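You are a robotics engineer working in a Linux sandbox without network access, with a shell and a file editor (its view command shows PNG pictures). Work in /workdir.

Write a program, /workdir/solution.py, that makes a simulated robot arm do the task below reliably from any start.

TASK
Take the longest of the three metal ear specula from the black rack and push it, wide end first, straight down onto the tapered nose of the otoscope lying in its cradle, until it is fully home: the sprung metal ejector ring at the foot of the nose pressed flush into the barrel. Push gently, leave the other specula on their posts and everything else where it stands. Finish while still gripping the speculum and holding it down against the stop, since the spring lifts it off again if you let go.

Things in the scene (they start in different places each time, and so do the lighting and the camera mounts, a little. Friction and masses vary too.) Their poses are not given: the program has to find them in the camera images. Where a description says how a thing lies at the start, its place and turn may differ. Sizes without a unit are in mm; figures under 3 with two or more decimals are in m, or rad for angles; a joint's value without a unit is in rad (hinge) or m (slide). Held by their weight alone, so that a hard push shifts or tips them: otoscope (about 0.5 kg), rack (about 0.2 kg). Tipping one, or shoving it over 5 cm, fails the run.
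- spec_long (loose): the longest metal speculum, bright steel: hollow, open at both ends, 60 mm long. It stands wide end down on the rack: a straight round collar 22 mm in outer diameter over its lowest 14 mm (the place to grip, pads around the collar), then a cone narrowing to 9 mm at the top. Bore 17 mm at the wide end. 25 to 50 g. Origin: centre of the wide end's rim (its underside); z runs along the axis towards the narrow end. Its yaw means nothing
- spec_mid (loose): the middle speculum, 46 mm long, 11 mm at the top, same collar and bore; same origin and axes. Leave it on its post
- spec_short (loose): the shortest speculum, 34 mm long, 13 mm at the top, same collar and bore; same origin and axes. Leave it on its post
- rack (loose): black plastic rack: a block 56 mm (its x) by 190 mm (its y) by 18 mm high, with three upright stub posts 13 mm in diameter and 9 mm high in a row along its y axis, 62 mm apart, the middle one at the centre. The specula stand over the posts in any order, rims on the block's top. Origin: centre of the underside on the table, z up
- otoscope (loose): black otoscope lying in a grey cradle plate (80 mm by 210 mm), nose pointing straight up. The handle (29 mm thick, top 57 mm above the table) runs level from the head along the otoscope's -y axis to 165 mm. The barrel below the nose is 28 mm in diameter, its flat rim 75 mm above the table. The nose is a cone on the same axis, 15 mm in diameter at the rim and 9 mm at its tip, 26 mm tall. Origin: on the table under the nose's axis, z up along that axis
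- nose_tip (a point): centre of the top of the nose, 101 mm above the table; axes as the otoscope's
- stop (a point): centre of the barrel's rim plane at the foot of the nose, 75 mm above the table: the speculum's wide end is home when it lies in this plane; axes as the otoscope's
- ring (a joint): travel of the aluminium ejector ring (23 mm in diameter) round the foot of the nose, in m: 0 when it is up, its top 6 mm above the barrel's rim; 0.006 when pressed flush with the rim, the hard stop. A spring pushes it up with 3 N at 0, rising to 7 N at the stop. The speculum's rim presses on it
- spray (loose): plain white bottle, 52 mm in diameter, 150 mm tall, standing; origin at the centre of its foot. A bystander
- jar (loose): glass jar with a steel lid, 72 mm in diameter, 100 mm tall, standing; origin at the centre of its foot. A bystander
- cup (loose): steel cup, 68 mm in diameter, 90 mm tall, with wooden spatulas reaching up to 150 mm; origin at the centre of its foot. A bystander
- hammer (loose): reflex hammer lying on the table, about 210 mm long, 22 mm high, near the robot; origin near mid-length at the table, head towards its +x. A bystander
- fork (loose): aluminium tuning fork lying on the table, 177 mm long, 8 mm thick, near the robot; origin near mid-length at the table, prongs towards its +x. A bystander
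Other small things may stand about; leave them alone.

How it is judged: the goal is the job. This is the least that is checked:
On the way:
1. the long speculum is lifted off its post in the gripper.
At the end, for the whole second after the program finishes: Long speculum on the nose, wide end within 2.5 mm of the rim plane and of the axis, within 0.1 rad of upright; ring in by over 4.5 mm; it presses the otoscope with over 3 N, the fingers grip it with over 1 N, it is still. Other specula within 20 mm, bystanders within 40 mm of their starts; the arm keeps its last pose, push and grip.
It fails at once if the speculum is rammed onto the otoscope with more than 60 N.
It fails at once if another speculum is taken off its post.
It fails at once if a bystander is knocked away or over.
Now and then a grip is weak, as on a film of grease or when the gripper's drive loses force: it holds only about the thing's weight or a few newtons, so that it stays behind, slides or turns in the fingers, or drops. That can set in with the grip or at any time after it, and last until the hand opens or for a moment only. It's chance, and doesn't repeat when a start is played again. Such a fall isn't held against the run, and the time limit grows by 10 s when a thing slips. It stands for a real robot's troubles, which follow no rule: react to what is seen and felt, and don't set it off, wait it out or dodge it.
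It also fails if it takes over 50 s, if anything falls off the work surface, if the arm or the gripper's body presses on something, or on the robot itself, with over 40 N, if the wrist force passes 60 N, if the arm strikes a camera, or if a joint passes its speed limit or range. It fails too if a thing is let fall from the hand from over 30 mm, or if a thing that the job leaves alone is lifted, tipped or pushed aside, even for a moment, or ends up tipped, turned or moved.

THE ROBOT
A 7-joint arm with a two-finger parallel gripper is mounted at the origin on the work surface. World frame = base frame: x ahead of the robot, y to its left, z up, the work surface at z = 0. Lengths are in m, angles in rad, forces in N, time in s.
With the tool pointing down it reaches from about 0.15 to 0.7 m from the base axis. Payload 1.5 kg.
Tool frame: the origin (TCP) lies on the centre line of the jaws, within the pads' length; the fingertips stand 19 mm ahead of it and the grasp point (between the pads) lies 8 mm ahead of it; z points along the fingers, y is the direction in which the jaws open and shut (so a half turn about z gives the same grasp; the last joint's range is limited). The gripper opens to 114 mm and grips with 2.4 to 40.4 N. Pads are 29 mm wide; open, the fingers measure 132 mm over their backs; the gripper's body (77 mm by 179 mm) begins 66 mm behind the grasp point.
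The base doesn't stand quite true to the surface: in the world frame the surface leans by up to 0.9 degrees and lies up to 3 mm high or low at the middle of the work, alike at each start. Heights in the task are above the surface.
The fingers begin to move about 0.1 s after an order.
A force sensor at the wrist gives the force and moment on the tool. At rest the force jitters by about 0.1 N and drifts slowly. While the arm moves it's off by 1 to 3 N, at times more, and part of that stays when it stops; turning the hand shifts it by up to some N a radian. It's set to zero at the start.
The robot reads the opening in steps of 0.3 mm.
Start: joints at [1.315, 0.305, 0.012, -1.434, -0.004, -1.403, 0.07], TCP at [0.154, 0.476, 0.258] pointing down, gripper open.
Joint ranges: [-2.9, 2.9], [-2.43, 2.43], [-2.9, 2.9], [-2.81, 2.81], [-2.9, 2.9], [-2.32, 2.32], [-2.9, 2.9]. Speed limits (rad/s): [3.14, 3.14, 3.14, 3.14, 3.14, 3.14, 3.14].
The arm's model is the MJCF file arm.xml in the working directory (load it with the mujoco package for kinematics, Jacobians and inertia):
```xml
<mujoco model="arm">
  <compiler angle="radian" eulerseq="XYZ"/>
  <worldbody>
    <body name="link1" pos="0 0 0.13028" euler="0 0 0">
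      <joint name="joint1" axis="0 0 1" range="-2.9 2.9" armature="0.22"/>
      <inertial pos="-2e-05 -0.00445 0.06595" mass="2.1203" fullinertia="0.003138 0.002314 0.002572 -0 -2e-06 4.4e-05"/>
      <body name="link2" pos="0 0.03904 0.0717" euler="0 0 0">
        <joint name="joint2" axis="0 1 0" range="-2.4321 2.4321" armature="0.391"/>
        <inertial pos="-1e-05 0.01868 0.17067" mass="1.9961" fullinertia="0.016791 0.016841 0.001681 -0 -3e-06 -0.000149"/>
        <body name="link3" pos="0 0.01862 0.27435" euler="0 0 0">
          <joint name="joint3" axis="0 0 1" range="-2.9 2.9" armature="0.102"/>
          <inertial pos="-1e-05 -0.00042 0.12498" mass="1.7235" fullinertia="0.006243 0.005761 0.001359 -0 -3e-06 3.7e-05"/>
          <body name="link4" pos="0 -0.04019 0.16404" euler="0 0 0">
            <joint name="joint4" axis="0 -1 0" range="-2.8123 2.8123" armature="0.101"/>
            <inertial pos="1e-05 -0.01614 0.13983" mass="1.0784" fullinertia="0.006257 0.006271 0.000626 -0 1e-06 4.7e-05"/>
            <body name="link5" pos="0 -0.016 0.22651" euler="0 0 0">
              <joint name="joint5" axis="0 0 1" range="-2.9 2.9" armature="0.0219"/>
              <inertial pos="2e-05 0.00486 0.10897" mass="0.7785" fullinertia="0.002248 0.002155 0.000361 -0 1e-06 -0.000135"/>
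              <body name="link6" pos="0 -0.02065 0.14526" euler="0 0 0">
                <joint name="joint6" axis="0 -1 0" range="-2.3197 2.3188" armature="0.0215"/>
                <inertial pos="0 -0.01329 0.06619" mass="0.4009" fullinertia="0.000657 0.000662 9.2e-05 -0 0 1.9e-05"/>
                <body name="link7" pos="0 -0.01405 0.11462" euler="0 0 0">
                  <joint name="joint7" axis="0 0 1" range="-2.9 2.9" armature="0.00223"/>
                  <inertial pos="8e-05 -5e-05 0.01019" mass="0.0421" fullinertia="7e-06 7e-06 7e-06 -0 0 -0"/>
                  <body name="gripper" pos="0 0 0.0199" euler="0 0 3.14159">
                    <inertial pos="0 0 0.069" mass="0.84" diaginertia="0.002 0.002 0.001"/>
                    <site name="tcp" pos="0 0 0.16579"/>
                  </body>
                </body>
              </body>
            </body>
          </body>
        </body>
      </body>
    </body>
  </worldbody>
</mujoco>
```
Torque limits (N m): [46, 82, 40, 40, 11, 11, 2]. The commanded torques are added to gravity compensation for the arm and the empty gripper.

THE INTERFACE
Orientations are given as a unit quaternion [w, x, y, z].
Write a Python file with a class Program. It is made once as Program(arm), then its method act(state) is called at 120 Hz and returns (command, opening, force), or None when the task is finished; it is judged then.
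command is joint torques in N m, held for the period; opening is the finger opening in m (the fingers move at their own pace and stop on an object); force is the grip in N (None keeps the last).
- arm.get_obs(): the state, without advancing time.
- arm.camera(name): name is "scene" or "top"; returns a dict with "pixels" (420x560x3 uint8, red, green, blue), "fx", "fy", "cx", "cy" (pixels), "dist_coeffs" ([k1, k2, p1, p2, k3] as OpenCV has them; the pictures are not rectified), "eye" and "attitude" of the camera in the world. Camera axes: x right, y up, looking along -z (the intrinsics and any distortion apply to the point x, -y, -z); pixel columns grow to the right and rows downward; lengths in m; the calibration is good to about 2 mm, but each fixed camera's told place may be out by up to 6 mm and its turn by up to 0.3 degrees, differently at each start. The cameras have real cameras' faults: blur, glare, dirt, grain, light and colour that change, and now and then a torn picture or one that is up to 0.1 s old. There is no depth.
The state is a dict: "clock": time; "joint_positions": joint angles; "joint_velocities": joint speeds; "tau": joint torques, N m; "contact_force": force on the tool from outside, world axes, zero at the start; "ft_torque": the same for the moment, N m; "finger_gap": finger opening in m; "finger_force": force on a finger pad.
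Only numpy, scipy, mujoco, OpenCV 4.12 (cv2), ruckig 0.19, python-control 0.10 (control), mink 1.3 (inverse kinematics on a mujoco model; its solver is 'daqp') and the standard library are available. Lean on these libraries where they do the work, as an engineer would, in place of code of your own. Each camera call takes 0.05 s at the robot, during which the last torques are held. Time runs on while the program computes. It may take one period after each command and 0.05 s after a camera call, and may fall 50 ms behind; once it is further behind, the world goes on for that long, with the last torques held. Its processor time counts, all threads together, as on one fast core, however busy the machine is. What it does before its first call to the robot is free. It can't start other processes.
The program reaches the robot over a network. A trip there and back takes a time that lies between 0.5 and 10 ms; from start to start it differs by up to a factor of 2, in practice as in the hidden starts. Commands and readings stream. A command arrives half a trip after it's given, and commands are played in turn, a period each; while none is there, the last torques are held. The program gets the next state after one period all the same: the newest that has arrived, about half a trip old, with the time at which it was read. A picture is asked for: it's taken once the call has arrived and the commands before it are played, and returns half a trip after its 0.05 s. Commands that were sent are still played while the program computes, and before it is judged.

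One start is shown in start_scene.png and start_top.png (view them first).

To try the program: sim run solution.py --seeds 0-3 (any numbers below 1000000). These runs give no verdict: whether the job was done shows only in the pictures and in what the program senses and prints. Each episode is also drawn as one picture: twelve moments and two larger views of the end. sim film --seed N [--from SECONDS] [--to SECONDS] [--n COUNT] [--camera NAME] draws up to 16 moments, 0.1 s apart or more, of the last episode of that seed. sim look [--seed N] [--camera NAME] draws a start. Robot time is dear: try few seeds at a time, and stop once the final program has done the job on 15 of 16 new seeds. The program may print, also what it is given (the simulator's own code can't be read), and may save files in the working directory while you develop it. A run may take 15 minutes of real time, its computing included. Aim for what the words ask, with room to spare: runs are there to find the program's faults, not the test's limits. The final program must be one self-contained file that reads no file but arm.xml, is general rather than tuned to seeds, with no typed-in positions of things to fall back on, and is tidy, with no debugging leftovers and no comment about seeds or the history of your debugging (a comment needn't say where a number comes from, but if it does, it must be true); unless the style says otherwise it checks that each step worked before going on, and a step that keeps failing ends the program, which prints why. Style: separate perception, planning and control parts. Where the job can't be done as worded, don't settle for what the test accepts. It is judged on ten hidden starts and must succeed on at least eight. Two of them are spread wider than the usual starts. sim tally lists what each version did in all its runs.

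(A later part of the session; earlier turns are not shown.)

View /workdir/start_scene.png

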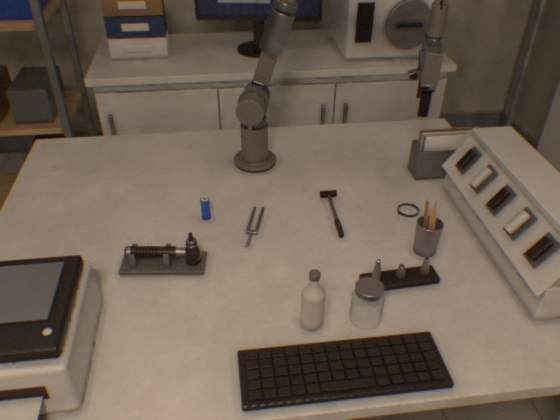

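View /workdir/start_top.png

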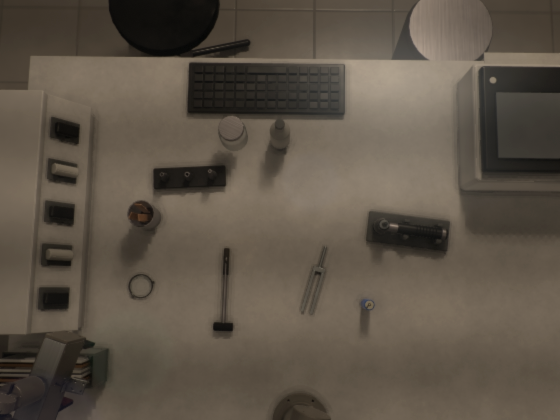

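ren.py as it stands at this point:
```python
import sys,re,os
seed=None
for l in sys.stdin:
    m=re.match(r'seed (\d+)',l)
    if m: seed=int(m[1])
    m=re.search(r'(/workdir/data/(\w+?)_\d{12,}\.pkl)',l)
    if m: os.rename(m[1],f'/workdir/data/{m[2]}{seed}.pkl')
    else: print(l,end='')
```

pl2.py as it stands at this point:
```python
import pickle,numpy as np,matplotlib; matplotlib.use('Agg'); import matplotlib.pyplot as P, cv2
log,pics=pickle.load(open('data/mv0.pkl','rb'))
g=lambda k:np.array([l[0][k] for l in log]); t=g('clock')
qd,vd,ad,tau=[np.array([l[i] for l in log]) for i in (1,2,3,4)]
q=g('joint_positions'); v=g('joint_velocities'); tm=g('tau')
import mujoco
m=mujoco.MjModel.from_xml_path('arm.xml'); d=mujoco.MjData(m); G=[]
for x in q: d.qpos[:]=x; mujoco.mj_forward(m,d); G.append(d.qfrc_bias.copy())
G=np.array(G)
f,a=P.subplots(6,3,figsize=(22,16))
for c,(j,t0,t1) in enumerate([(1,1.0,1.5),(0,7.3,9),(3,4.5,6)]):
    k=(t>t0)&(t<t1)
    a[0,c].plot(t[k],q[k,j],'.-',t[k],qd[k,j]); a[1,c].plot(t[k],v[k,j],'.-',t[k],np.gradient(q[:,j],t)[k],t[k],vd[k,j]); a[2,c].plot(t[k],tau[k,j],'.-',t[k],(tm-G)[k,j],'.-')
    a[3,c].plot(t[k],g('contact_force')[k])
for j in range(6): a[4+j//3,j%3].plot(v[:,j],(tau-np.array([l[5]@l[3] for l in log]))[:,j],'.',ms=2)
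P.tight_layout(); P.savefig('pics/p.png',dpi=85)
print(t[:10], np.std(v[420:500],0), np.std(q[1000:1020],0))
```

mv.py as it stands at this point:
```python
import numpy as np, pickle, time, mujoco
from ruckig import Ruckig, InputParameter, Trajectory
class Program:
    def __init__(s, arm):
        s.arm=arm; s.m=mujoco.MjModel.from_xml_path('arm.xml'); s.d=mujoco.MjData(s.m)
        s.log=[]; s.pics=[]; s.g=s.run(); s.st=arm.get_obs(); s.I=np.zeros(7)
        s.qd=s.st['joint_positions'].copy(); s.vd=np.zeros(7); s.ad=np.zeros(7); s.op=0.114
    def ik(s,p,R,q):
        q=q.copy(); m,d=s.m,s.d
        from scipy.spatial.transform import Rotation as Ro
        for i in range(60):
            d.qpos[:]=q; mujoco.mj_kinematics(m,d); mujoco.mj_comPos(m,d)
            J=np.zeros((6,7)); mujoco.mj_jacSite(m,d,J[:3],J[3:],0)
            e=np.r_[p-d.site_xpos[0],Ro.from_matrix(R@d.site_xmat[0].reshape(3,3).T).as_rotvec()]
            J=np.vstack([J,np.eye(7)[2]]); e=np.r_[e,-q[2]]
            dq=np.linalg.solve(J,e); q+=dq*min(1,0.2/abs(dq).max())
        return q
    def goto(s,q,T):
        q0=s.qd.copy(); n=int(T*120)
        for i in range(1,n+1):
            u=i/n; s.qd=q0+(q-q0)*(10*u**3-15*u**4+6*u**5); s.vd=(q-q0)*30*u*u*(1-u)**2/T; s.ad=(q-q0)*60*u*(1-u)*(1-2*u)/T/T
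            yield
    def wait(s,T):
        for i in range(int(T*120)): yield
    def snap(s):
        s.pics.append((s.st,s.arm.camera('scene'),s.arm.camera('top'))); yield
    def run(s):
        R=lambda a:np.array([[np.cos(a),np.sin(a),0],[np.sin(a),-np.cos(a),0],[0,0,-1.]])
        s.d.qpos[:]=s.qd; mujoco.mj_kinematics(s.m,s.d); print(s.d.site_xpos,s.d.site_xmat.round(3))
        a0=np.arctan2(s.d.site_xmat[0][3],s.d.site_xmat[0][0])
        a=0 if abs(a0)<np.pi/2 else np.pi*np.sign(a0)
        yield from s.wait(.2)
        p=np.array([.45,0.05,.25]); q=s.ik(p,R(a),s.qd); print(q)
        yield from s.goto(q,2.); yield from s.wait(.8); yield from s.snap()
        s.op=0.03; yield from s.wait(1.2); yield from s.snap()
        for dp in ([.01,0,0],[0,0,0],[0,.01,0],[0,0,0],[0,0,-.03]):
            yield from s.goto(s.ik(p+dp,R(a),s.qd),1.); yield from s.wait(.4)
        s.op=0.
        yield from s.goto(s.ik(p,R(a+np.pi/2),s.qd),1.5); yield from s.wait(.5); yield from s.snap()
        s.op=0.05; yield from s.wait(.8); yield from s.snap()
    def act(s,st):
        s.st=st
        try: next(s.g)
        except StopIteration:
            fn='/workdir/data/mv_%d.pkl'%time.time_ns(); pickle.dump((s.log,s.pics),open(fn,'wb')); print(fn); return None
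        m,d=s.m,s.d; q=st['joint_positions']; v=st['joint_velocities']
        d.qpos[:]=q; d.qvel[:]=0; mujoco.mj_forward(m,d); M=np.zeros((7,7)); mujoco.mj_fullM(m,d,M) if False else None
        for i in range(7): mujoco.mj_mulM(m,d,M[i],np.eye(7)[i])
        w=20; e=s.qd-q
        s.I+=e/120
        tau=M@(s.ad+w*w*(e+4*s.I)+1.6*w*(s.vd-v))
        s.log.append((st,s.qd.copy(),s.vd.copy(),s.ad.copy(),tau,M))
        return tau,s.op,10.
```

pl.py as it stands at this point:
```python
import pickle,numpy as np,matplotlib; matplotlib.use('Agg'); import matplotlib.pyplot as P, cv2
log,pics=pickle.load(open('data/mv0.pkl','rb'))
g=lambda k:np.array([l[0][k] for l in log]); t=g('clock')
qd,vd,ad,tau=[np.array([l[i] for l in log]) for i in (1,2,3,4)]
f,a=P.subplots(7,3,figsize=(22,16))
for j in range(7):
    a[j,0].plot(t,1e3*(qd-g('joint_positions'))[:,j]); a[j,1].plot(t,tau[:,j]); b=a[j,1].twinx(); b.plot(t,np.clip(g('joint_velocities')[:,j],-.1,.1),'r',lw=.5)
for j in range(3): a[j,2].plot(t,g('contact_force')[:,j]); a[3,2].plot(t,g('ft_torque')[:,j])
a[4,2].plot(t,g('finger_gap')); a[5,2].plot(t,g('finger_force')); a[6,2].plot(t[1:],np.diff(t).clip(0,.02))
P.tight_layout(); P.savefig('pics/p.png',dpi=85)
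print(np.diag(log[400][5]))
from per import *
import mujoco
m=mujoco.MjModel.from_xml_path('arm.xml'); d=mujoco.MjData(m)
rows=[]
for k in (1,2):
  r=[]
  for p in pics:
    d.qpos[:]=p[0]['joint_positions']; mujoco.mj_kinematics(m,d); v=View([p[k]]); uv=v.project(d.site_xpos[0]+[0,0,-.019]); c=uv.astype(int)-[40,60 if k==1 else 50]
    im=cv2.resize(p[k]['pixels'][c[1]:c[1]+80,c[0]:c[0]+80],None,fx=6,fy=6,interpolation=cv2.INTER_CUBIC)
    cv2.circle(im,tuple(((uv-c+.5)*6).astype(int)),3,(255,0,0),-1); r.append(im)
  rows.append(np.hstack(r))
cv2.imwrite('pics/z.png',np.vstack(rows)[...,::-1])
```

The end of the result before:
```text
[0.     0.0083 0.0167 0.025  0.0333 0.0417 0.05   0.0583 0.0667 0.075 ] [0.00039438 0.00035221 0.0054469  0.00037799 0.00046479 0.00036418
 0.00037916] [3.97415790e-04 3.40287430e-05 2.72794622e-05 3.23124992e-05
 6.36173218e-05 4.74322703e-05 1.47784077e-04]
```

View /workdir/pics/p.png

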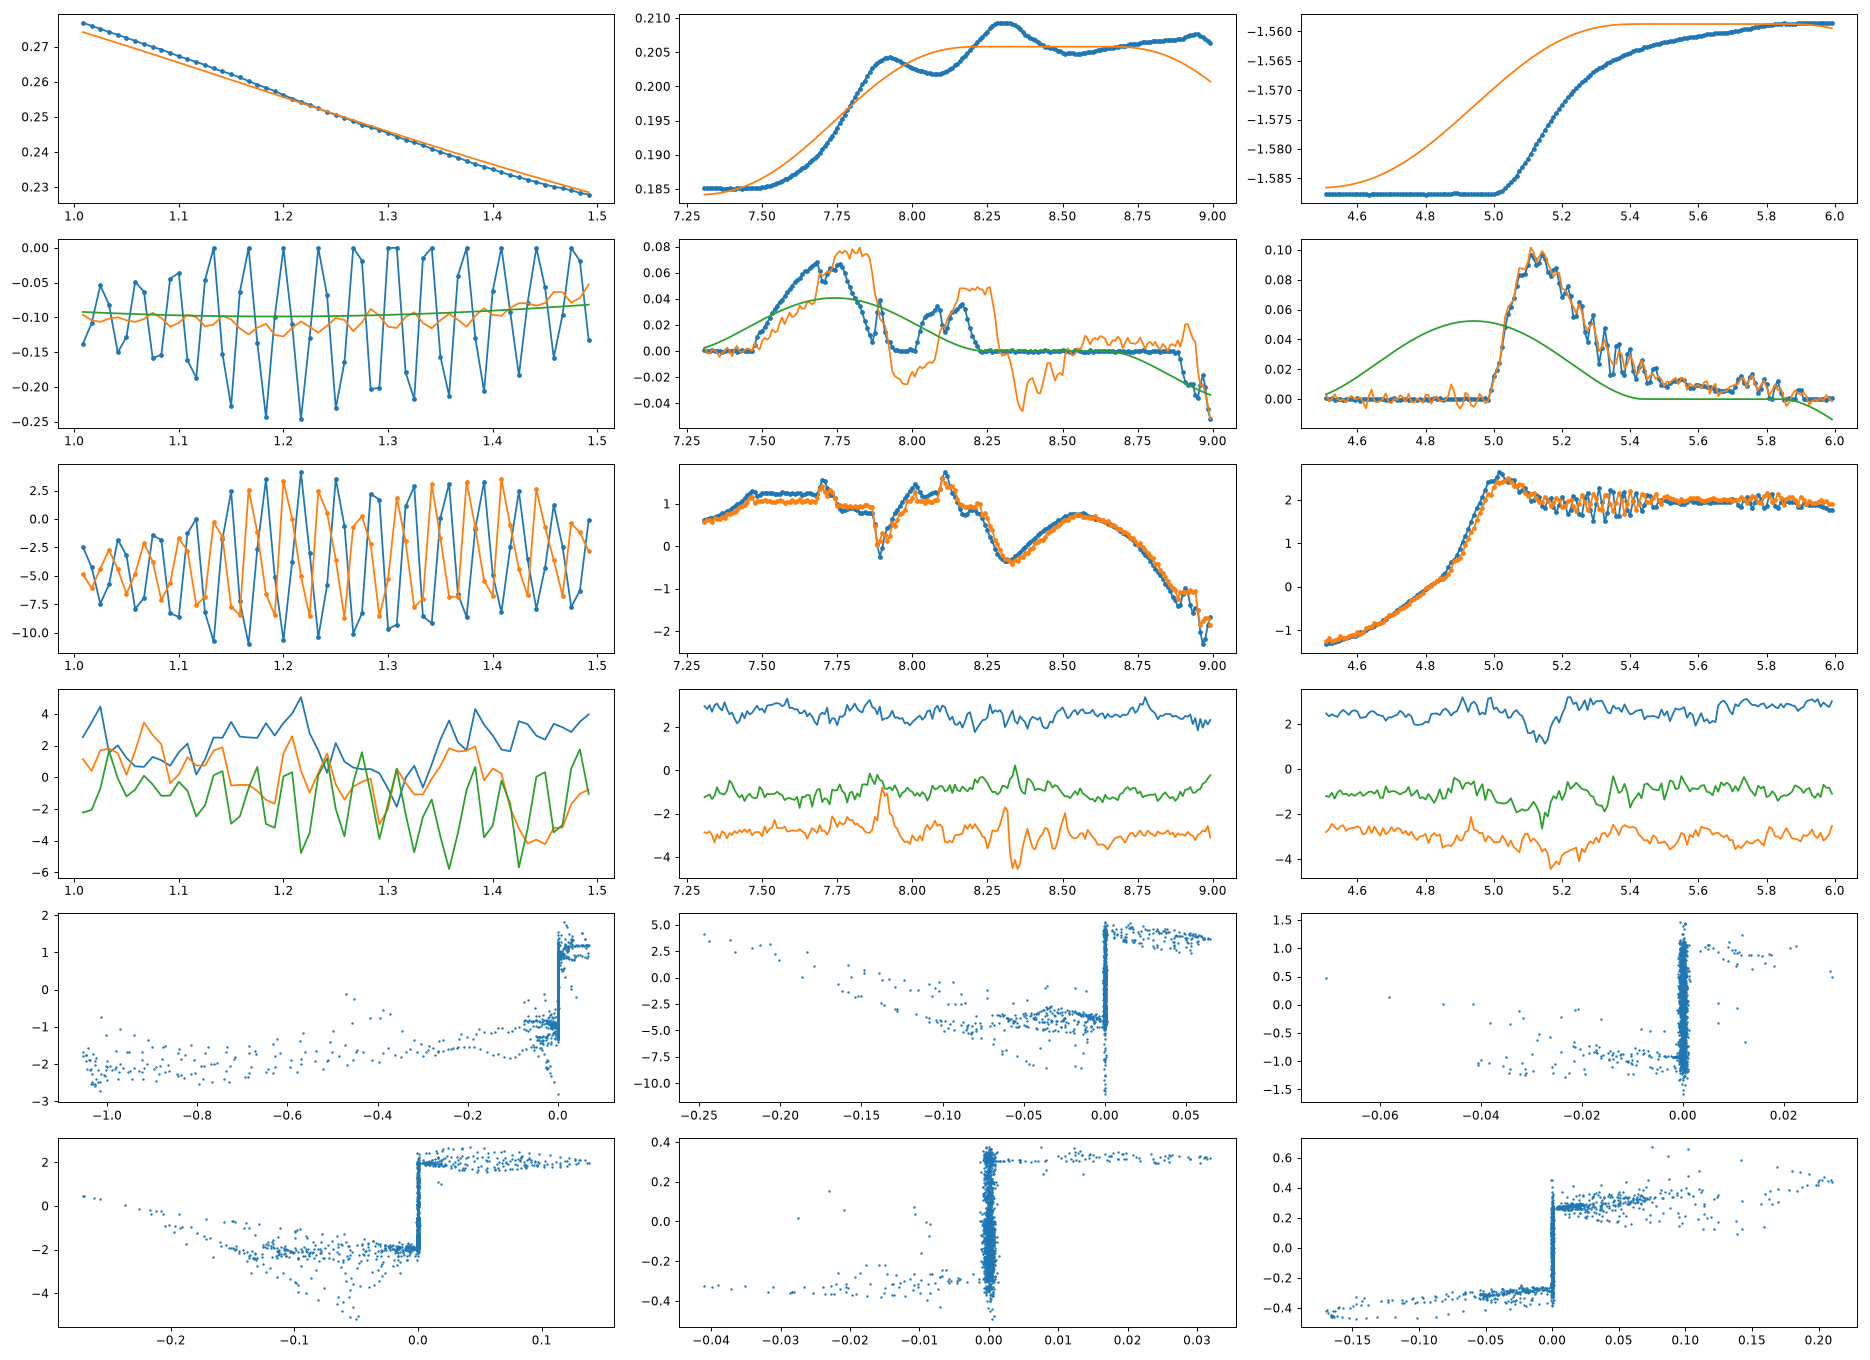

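```bash
cd /workdir; cat > ed.py <<'E'
s=open('mv.py').read()
i=s.index("        w=20;"); j=s.index("        s.log.append")
s=s[:i]+'''        t=st['clock']
        if not hasattr(s,'pq'): s.pq=q; s.pt=t; s.vl=np.zeros(7)
        if t>s.pt: s.vl=(q-s.pq)/(t-s.pt); s.pq=q; s.pt=t
        A=m.dof_armature
        e=s.qd-q
        FR=np.array([1.0,3.7,0.95,1.9,.31,.28,.06]); VI=np.array([.9,1.5,.8,1.,.4,.5,.1])
        K=np.array([0,0,0,100,10,15,1.2]); D=np.array([0,0,0,1.5,.2,.3,.04])
        w=22
        s.I=np.clip(s.I+np.sign(e)*np.maximum(abs(e)-np.array([.001,0,.0005,0,.0005,.0005,.002]),0)/120*4,-.01,.01)
        mom=(M-np.diag(A))@(s.vd-s.vl)+A*(s.vd-v)
        fr=FR*np.tanh((s.vd+5*e)/np.array([.015,.006,.015,.006,.015,.015,.03]))
        tau=M@(s.ad+w*w*(e+s.I))+K*(e+s.I)+32*mom+D*(s.vd-v)+.9*fr+VI*s.vd
'''+s[j:]
s=s.replace("; yield from s.snap()","").replace("s.op=0.03; yield from s.wait(1.2)","pass").replace("p=np.array([.45,0.05,.25])","p=np.array([.58,0.05,.25])")
open('mv2.py','w').write(s)
E
python ed.py; sim run mv2.py --seeds 1 | python ren.py
cat > pl.py <<'E'
import pickle,sys,numpy as np,matplotlib; matplotlib.use('Agg'); import matplotlib.pyplot as P, cv2,mujoco
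log,pics=pickle.load(open(sys.argv[1],'rb'))
g=lambda k:np.array([l[0][k] for l in log]); t=g('clock')
qd,vd,ad,tau=[np.array([l[i] for l in log]) for i in (1,2,3,4)]
q=g('joint_positions'); v=g('joint_velocities')
m=mujoco.MjModel.from_xml_path('arm.xml'); d=mujoco.MjData(m)
def fk(x): d.qpos[:]=x; mujoco.mj_kinematics(m,d); return d.site_xpos[0].copy()
f,a=P.subplots(7,4,figsize=(24,16))
for j in range(7):
    a[j,0].plot(t,1e3*(qd-q)[:,j]); a[j,1].plot(t,tau[:,j]); b=a[j,1].twinx(); b.plot(t,np.clip(v[:,j],-.1,.1),'r',lw=.5)
    k=t>3; a[j,3].plot(t[k],1e3*(np.cumsum(v[k,j])/120-v[k,j]/240-q[k,j]+q[k,j][0]))
e=np.array([fk(x)-fk(y) for x,y in zip(q,qd)])
for j in range(3): a[j,2].plot(t,g('contact_force')[:,j]); a[3,2].plot(t,g('ft_torque')[:,j]); a[4+j,2].plot(t,1e3*e[:,j]); a[4+j,2].grid()
P.tight_layout(); P.savefig('pics/p.png',dpi=80)
E
python pl.py data/mv1.pkl
```

View /workdir/pics/p.png

```text
seed 1: ran (14.11 s)
  peaks (forces smoothed over 0.04 s; joint_speed as a share of its limit): {'wrist_N': 2.55, 'joint_speed': 0.64}
  printed:
    [[0.15094    0.47605201 0.25346126]] [[ 0.305  0.952 -0.006  0.952 -0.305 -0.005 -0.006 -0.005 -1.   ]]
    [ 1.43106727e-01  5.02573324e-01  0.00000000e+00 -1.16480717e+00
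      2.55683903e-17 -1.47421216e+00  1.43109380e-01]
seed 1 drawn, picture: /workdir/pics/film_28_1.png
1 run
```

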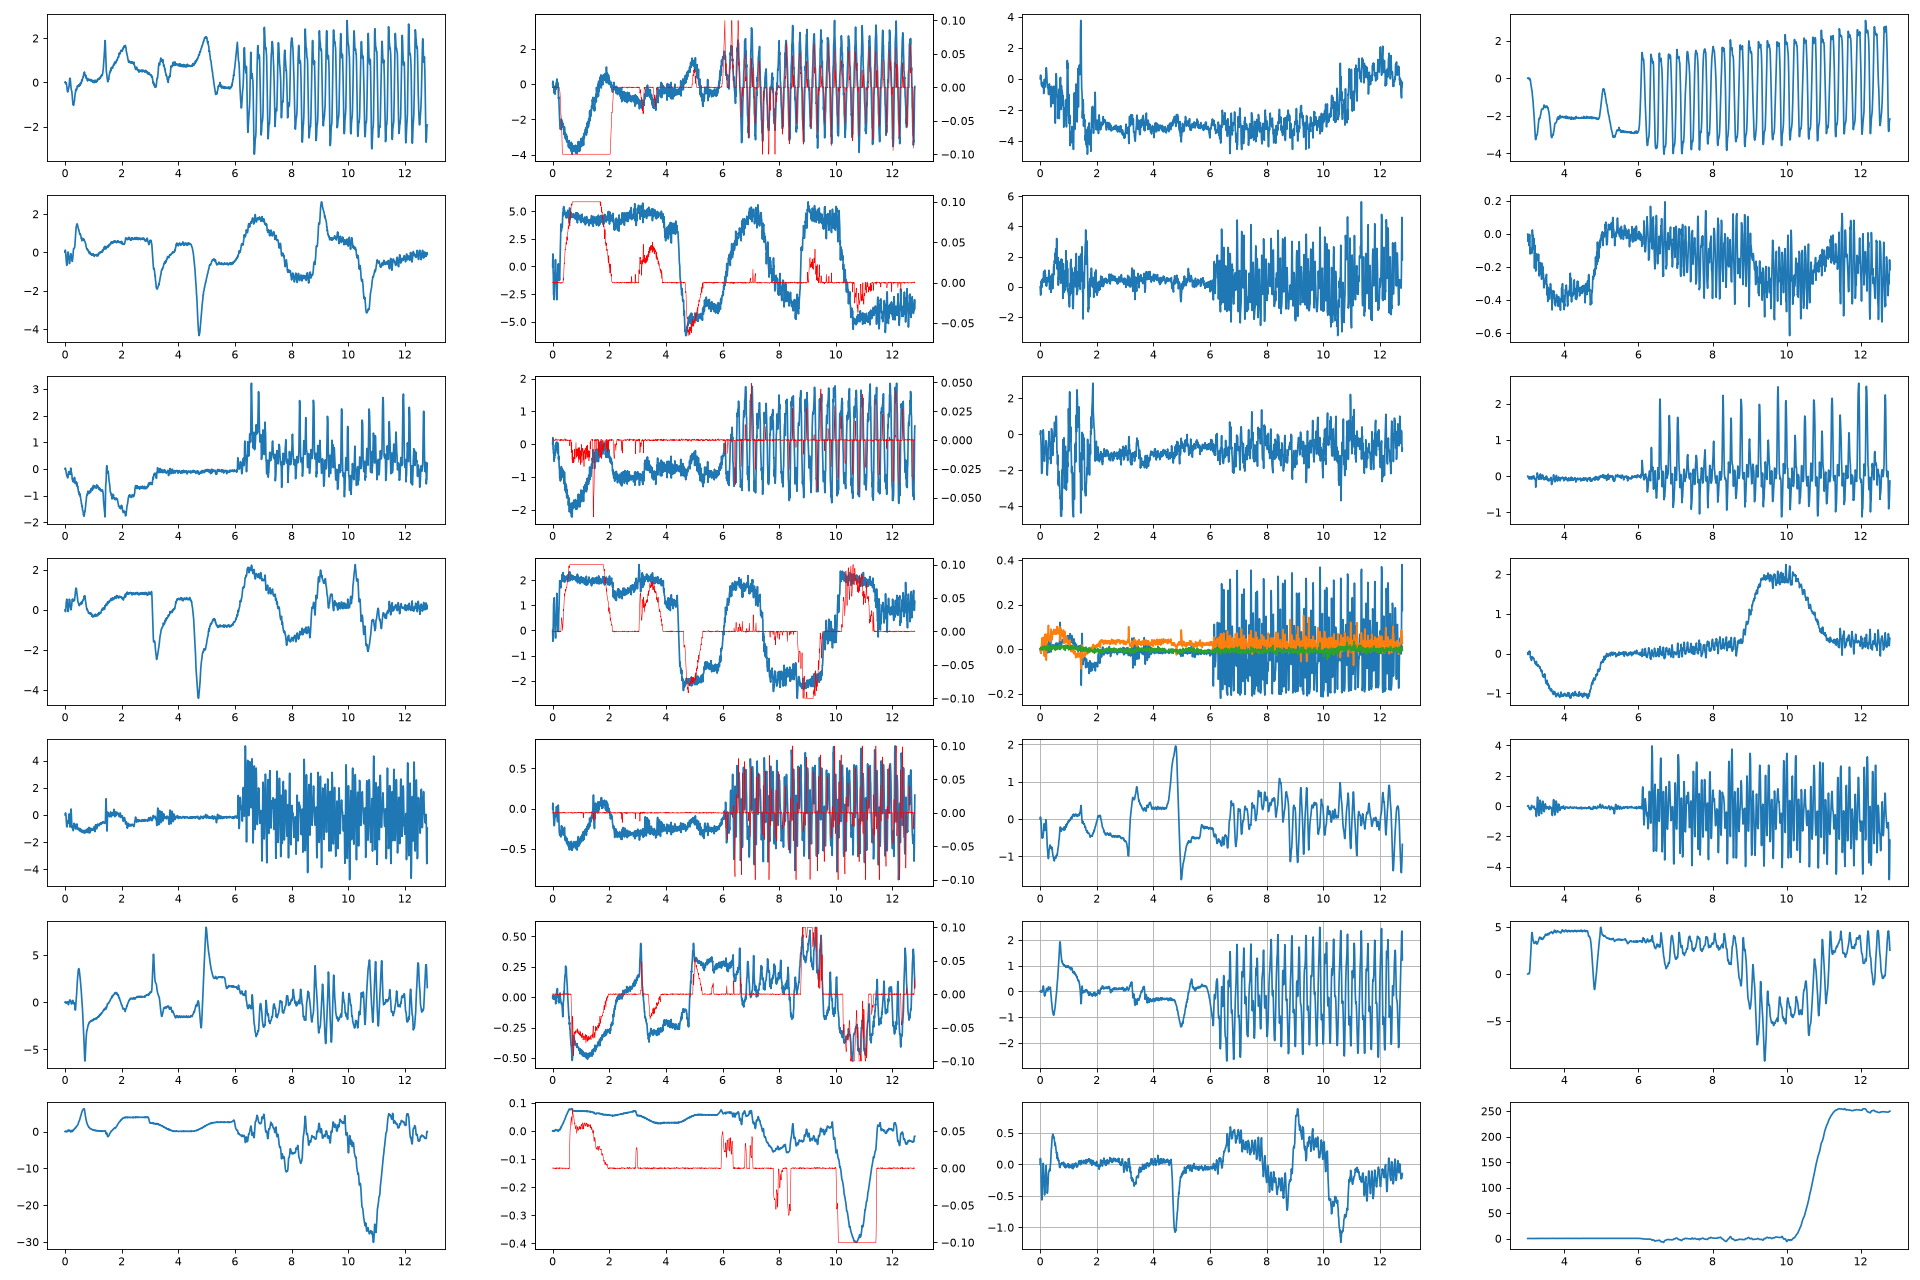

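```bash
cd /workdir; which gcc cc; cat > pl2.py <<'E'
import pickle,numpy as np,matplotlib; matplotlib.use('Agg'); import matplotlib.pyplot as P, mujoco
f,a=P.subplots(7,4,figsize=(24,16))
for c,(fn,t0,t1) in enumerate([('mv1',7,8),('mv0',7.3,9.8)]):
    log,pics=pickle.load(open(f'data/{fn}.pkl','rb'))
    g=lambda k:np.array([l[0][k] for l in log]); t=g('clock'); q=g('joint_positions'); v=g('joint_velocities')
    k=(t>t0)&(t<t1)
    for j in range(7):
        th=np.cumsum(v[k,j])/120-v[k,j]/240
        a[j,c].plot(t[k],1e3*th,t[k],1e3*(q[k,j]-q[k,j][0]),'.-')
        if c==0: a[j,2].plot(t,v[:,j],t,np.gradient(q[:,j],t),lw=.6); a[j,3].plot(v[:,j],np.array([l[4][j]-(l[5]@l[3])[j] for l in log]),'.',ms=2)
P.tight_layout(); P.savefig('pics/p.png',dpi=80)
E
python pl2.py
```

View /workdir/pics/p.png

```text
which: no gcc in (/usr/local/sbin:/usr/local/bin:/usr/sbin:/usr/bin:/sbin:/bin)
which: no cc in (/usr/local/sbin:/usr/local/bin:/usr/sbin:/usr/bin:/sbin:/bin)
```

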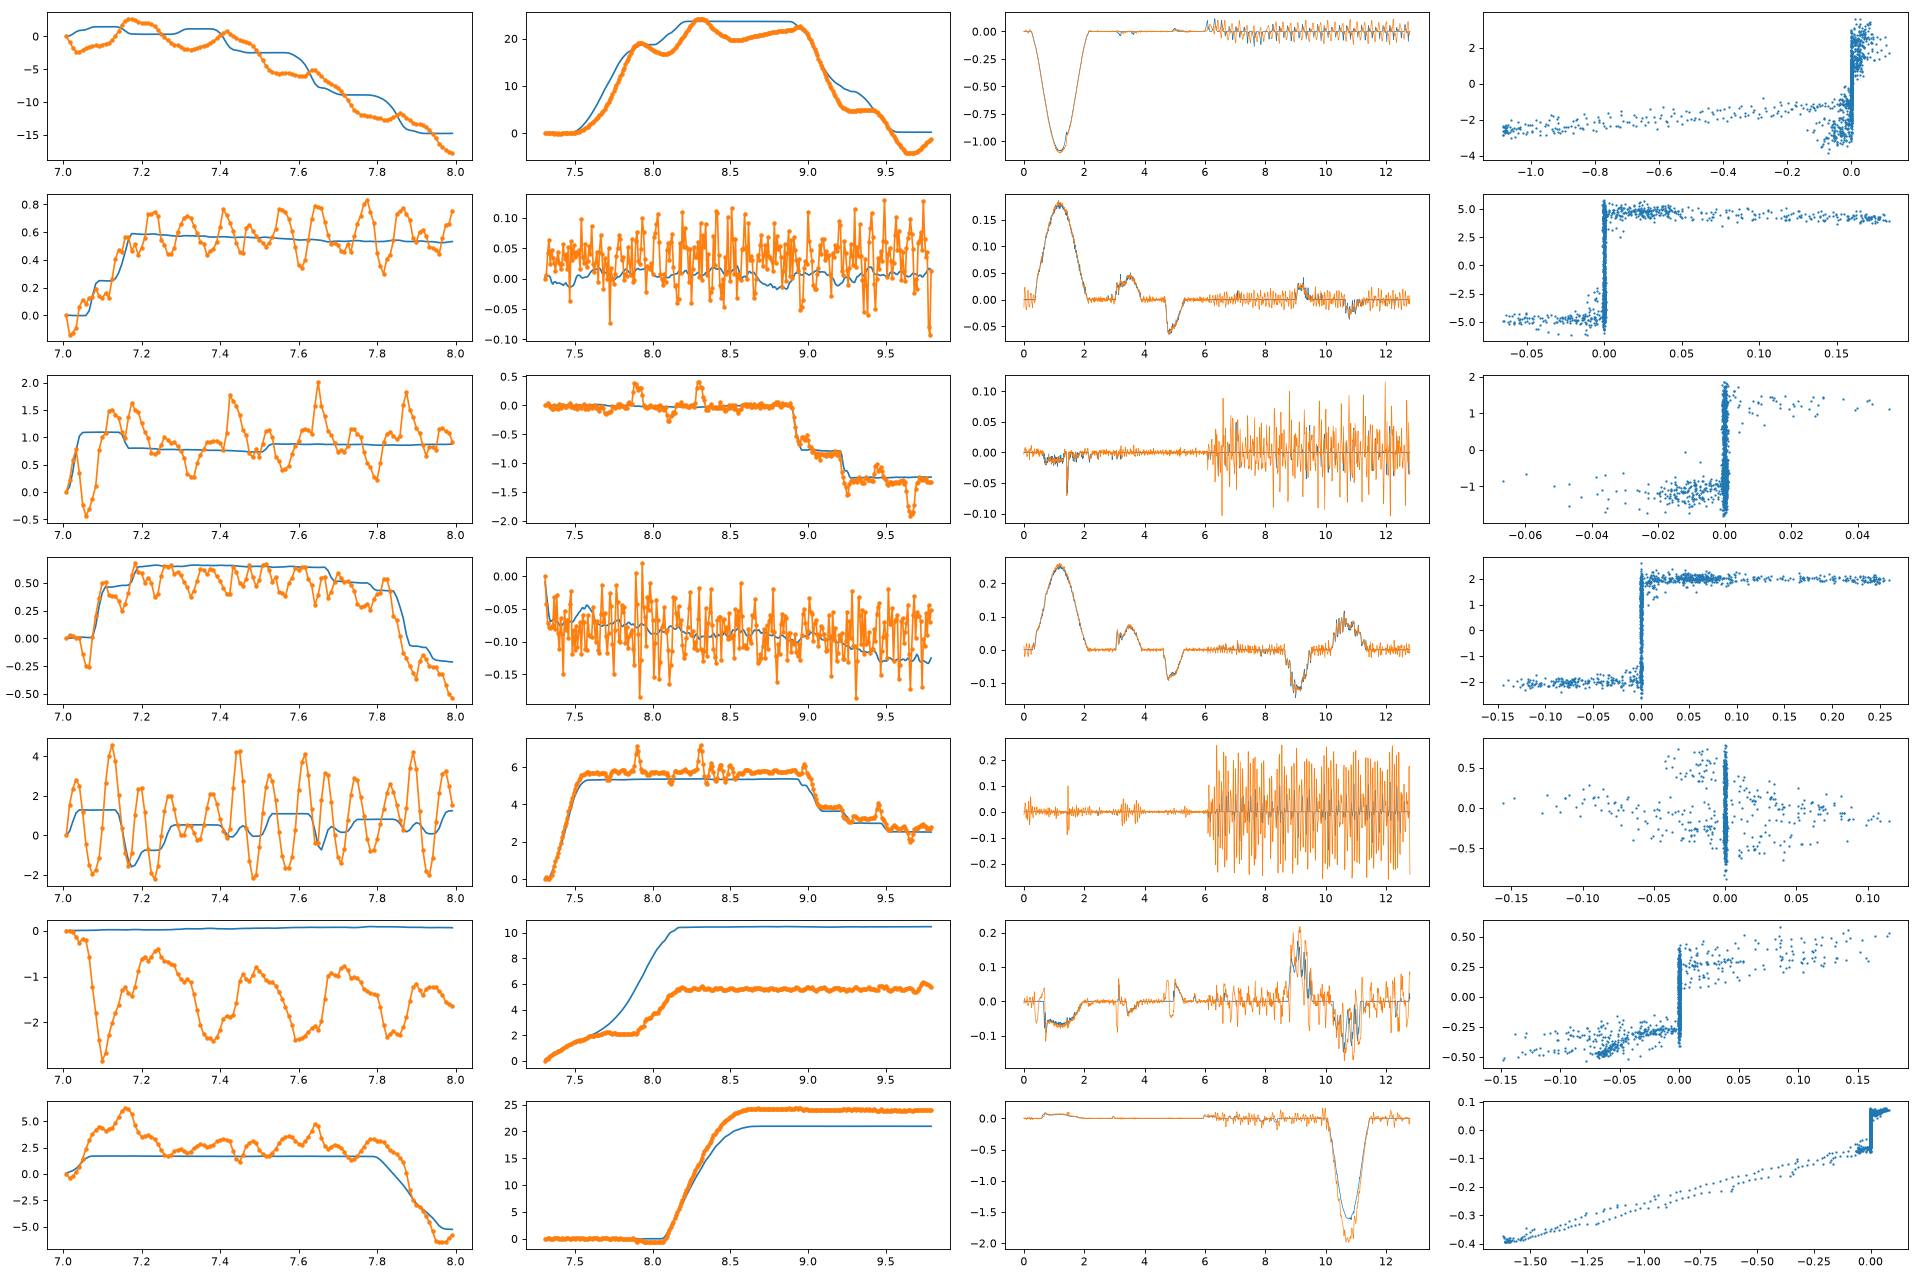

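```bash
cd /workdir; cat > sur.py <<'E'
import numpy as np, mujoco, sys
m=mujoco.MjModel.from_xml_path('arm.xml'); d=mujoco.MjData(m); A=m.dof_armature.copy()
def setup(q):
    def grav(q): d.qpos[:]=q; mujoco.mj_forward(m,d); return d.qfrc_bias.copy()
    Kg=np.array([(grav(q+1e-5*e)-grav(q-1e-5*e))/2e-5 for e in np.eye(7)]).T
    g=grav(q); M=np.zeros((7,7))
    for i in range(7): mujoco.mj_mulM(m,d,M[i],np.eye(7)[i])
    J=np.zeros((6,7)); mujoco.mj_jacSite(m,d,J[:3],J[3:],0)
    return g,Kg,M,J
Q=[np.array([.14,.5,0,-1.16,0,-1.48,.14]),np.array([.3,.25,0,-2.0,0,-.89,.3]),np.array([-.2,.85,0,-.85,0,-1.44,.1])]
S=[setup(q) for q in Q]
KS=np.array([6000,10000,3000,4000,700,700,60.]); DS=np.array([10,8,3,3,.4,.4,.02])
F0=np.array([1.,1.3,.85,.8,.27,.27,.06]); VI=np.array([1.2,1.2,.8,.8,.4,.5,.2])
names='kp1 kp2 kp3 kp4 kp5 kp6 kd1 kd2 kd3 kd4 kd5 kd6 kl1 kl2 kl4 lam ki fe1 fe2 fe6 fv fc'.split()
x0=np.array([250,1200,120,400,25,25, 12,18,5,5,1,1, 1,40,10, 3,3, 4,5,4, .005,.9])
def run(X,plot=False,seed=0):
    rng=np.random.default_rng(seed); C=6; N=len(X)*C
    X=np.repeat(X,C,0); ci=np.arange(N)%3; dl=np.where((np.arange(N)%C)<3,26,15)
    fs=np.tile(rng.uniform(.8,1.2,(C,7)),(N//C,1)); ks=KS*np.tile(rng.uniform(.7,1.3,(C,7)),(N//C,1))
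    g,Kg,M,J=[np.array([S[c][k] for c in ci]) for k in range(4)]
    Ml=M-np.diag(A); Ml[:,6,6]+=.001; Mi=np.linalg.inv(Ml); mv=lambda B,x:np.einsum('nij,nj->ni',B,x)
    Ji=np.linalg.inv(np.concatenate([J,np.tile(np.eye(7)[2],(N,1,1))],1))[:,:,:3]
    col=lambda a,b:np.c_[X[:,a:b],]
    kp=np.c_[X[:,:6],np.full(N,1.5)]; kd=np.c_[X[:,6:12],np.full(N,.07)]
    z=np.zeros(N); kl=np.c_[X[:,12],X[:,13],z,X[:,14],z,z,z]; lam,ki=X[:,15:16],X[:,16:17]
    fe=X[:,[17,18,17,18,19,19,19]]; fv=X[:,20:21]; fc=X[:,21:22]
    play=np.array([1,0,1,0,1,1,1.])*.003
    q=np.zeros((N,7)); w=q.copy(); th=g/ks+.002*np.sign(g)*(abs(g)>.05); v=q.copy()
    segs=[([0,.08,-.03],1.,.7),([.004,-.004,0],.4,.5),([0,0,-.03],2.5,.3),([-.002,.002,0],.4,.8)]
    ref=[];p=np.zeros(3)
    for dp,T,W in segs:
        dp=np.array(dp)
        for u in np.linspace(0,1,int(T*120)): ref.append((p+dp*(10*u**3-15*u**4+6*u**5),dp*30*u*u*(1-u)**2/T,dp*60*u*(1-u)*(1-2*u)/T/T,.15 if T==1 else 1))
        p=p+dp; ref+=[(p,0*p,0*p,min(1,.2+i/40))for i in range(int(W*120))]
    b=q.copy(); I=q.copy(); pq=q.copy(); pv=q.copy(); buf=[q.copy()]*5; cost=np.zeros(N); out=[]; h=1/1440
    Fm=F0+.145*abs(g)
    for p,pd,pdd,wt in ref:
        qd,vd,ad=Ji@p,Ji@pd,Ji@pdd
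        qm=q+np.tile(rng.normal(0,3e-5,(C,7)),(N//C,1)); vm=v+np.tile(rng.normal(0,4e-4,(C,7)),(N//C,1))
        vl=(qm-pq)*120; pq=qm
        b=np.clip(b+((vm+pv)/2-vl-lam*b)/120,-play,play); pv=vm
        e=qd-qm-b
        I=np.clip(I+ki*kp*e/120,-.5*Fm,.5*Fm)
        tau=mv(M,ad)+kp*e+I+kd*(vd-vm)+kl*(vd-vl)+fc*Fm*np.tanh((vd+fe*e)/fv)+VI*vd
        buf=buf[1:]+[tau]
        for s in range(12):
            k=4-(dl-s+11)//12; u=np.where((k==4)[:,None],buf[4],np.where((k==3)[:,None],buf[3],np.where((k==2)[:,None],buf[2],buf[1])))
            x=th-q; xx=x-np.clip(x,-.002,.002); ts=np.where(xx!=0,ks*xx+DS*(v-w),0); ts=np.where(ts*xx>0,ts,0)+.02*DS*(v-w)
            G=g+mv(Kg,q)
            w=w+h*mv(Mi,ts-G-.01*F0*np.tanh(w/.01))
            vv=v+h*(u+G-ts-VI*v)/A; f=h*fs*(F0+.145*abs(ts))/A; v=vv-np.clip(vv,-f,f)
            q=q+h*w; th=th+h*v
        er=mv(J[:,:3],q)-p; ve=mv(J[:,:3],w)-pd
        cost+=wt*((er**2).sum(1)*1e6+(ve**2).sum(1)*3e4+(((v-vd)[:,:6])**2).sum(1)*300); out.append(er)
    cost=np.nan_to_num(cost/len(ref),nan=1e3).reshape(-1,C)
    return (cost.mean(1)+.5*cost.max(1), np.array(out))
if __name__=='__main__':
    rng=np.random.default_rng(1); mu=np.log(x0); sd=np.full(len(mu),.45)
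    for it in range(22):
        Z=mu+sd*rng.normal(size=(60,len(mu))); Z[0]=mu; Z[:,-1]=np.minimum(Z[:,-1],0)
        c,_=run(np.exp(Z),seed=it); k=np.argsort(c)[:12]
        mu=Z[k].mean(0); sd=.7*sd+.3*Z[k].std(0); print(it,c[0].round(3),c[k[0]].round(3),flush=True)
    print(dict(zip(names,np.exp(mu).round(4).tolist())))
    c,o=run(np.array([x0,np.exp(mu)]),seed=99)
    import matplotlib; matplotlib.use('Agg'); import matplotlib.pyplot as P
    f,a=P.subplots(3,2,figsize=(18,10))
    for i in range(3):
        for j in range(2): a[i,j].plot(o[:,6*j:6*j+6,i]*1e3); a[i,j].grid()
    P.savefig('pics/p.png',dpi=80)
E
time python sur.py
```

View /workdir/pics/p.png

```text
0 8.383475025645934e+77 8.096
1 7.797 6.561
2 7.365 6.435
3 6.052 5.141
4 5.818 4.521
5 5.03 4.114
6 4.936 4.005
7 3.853 3.584
8 3.568 3.568
9 3.958 3.274
10 3.915 3.479
11 4.045 3.735
12 4.062 3.934
13 4.103 3.747
14 3.004 2.612
15 4.703 4.139
16 4.621 4.182
17 7.197 3.752
18 3.905 3.807
19 3.658 3.358
20 3.638 3.069
21 3.537 3.307
{'kp1': 217.2355, 'kp2': 782.6926, 'kp3': 70.2358, 'kp4': 198.0376, 'kp5': 28.5607, 'kp6': 23.3703, 'kd1': 11.8223, 'kd2': 11.4712, 'kd3': 4.306, 'kd4': 3.1792, 'kd5': 1.3583, 'kd6': 1.2237, 'kl1': 1.2073, 'kl2': 22.4222, 'kl4': 4.8933, 'lam': 1.3052, 'ki': 0.381, 'fe1': 3.6156, 'fe2': 3.2813, 'fe6': 4.1328, 'fv': 0.0016, 'fc': 0.945}

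real	0m23.985s
user	0m24.249s
sys	0m0.032s
```

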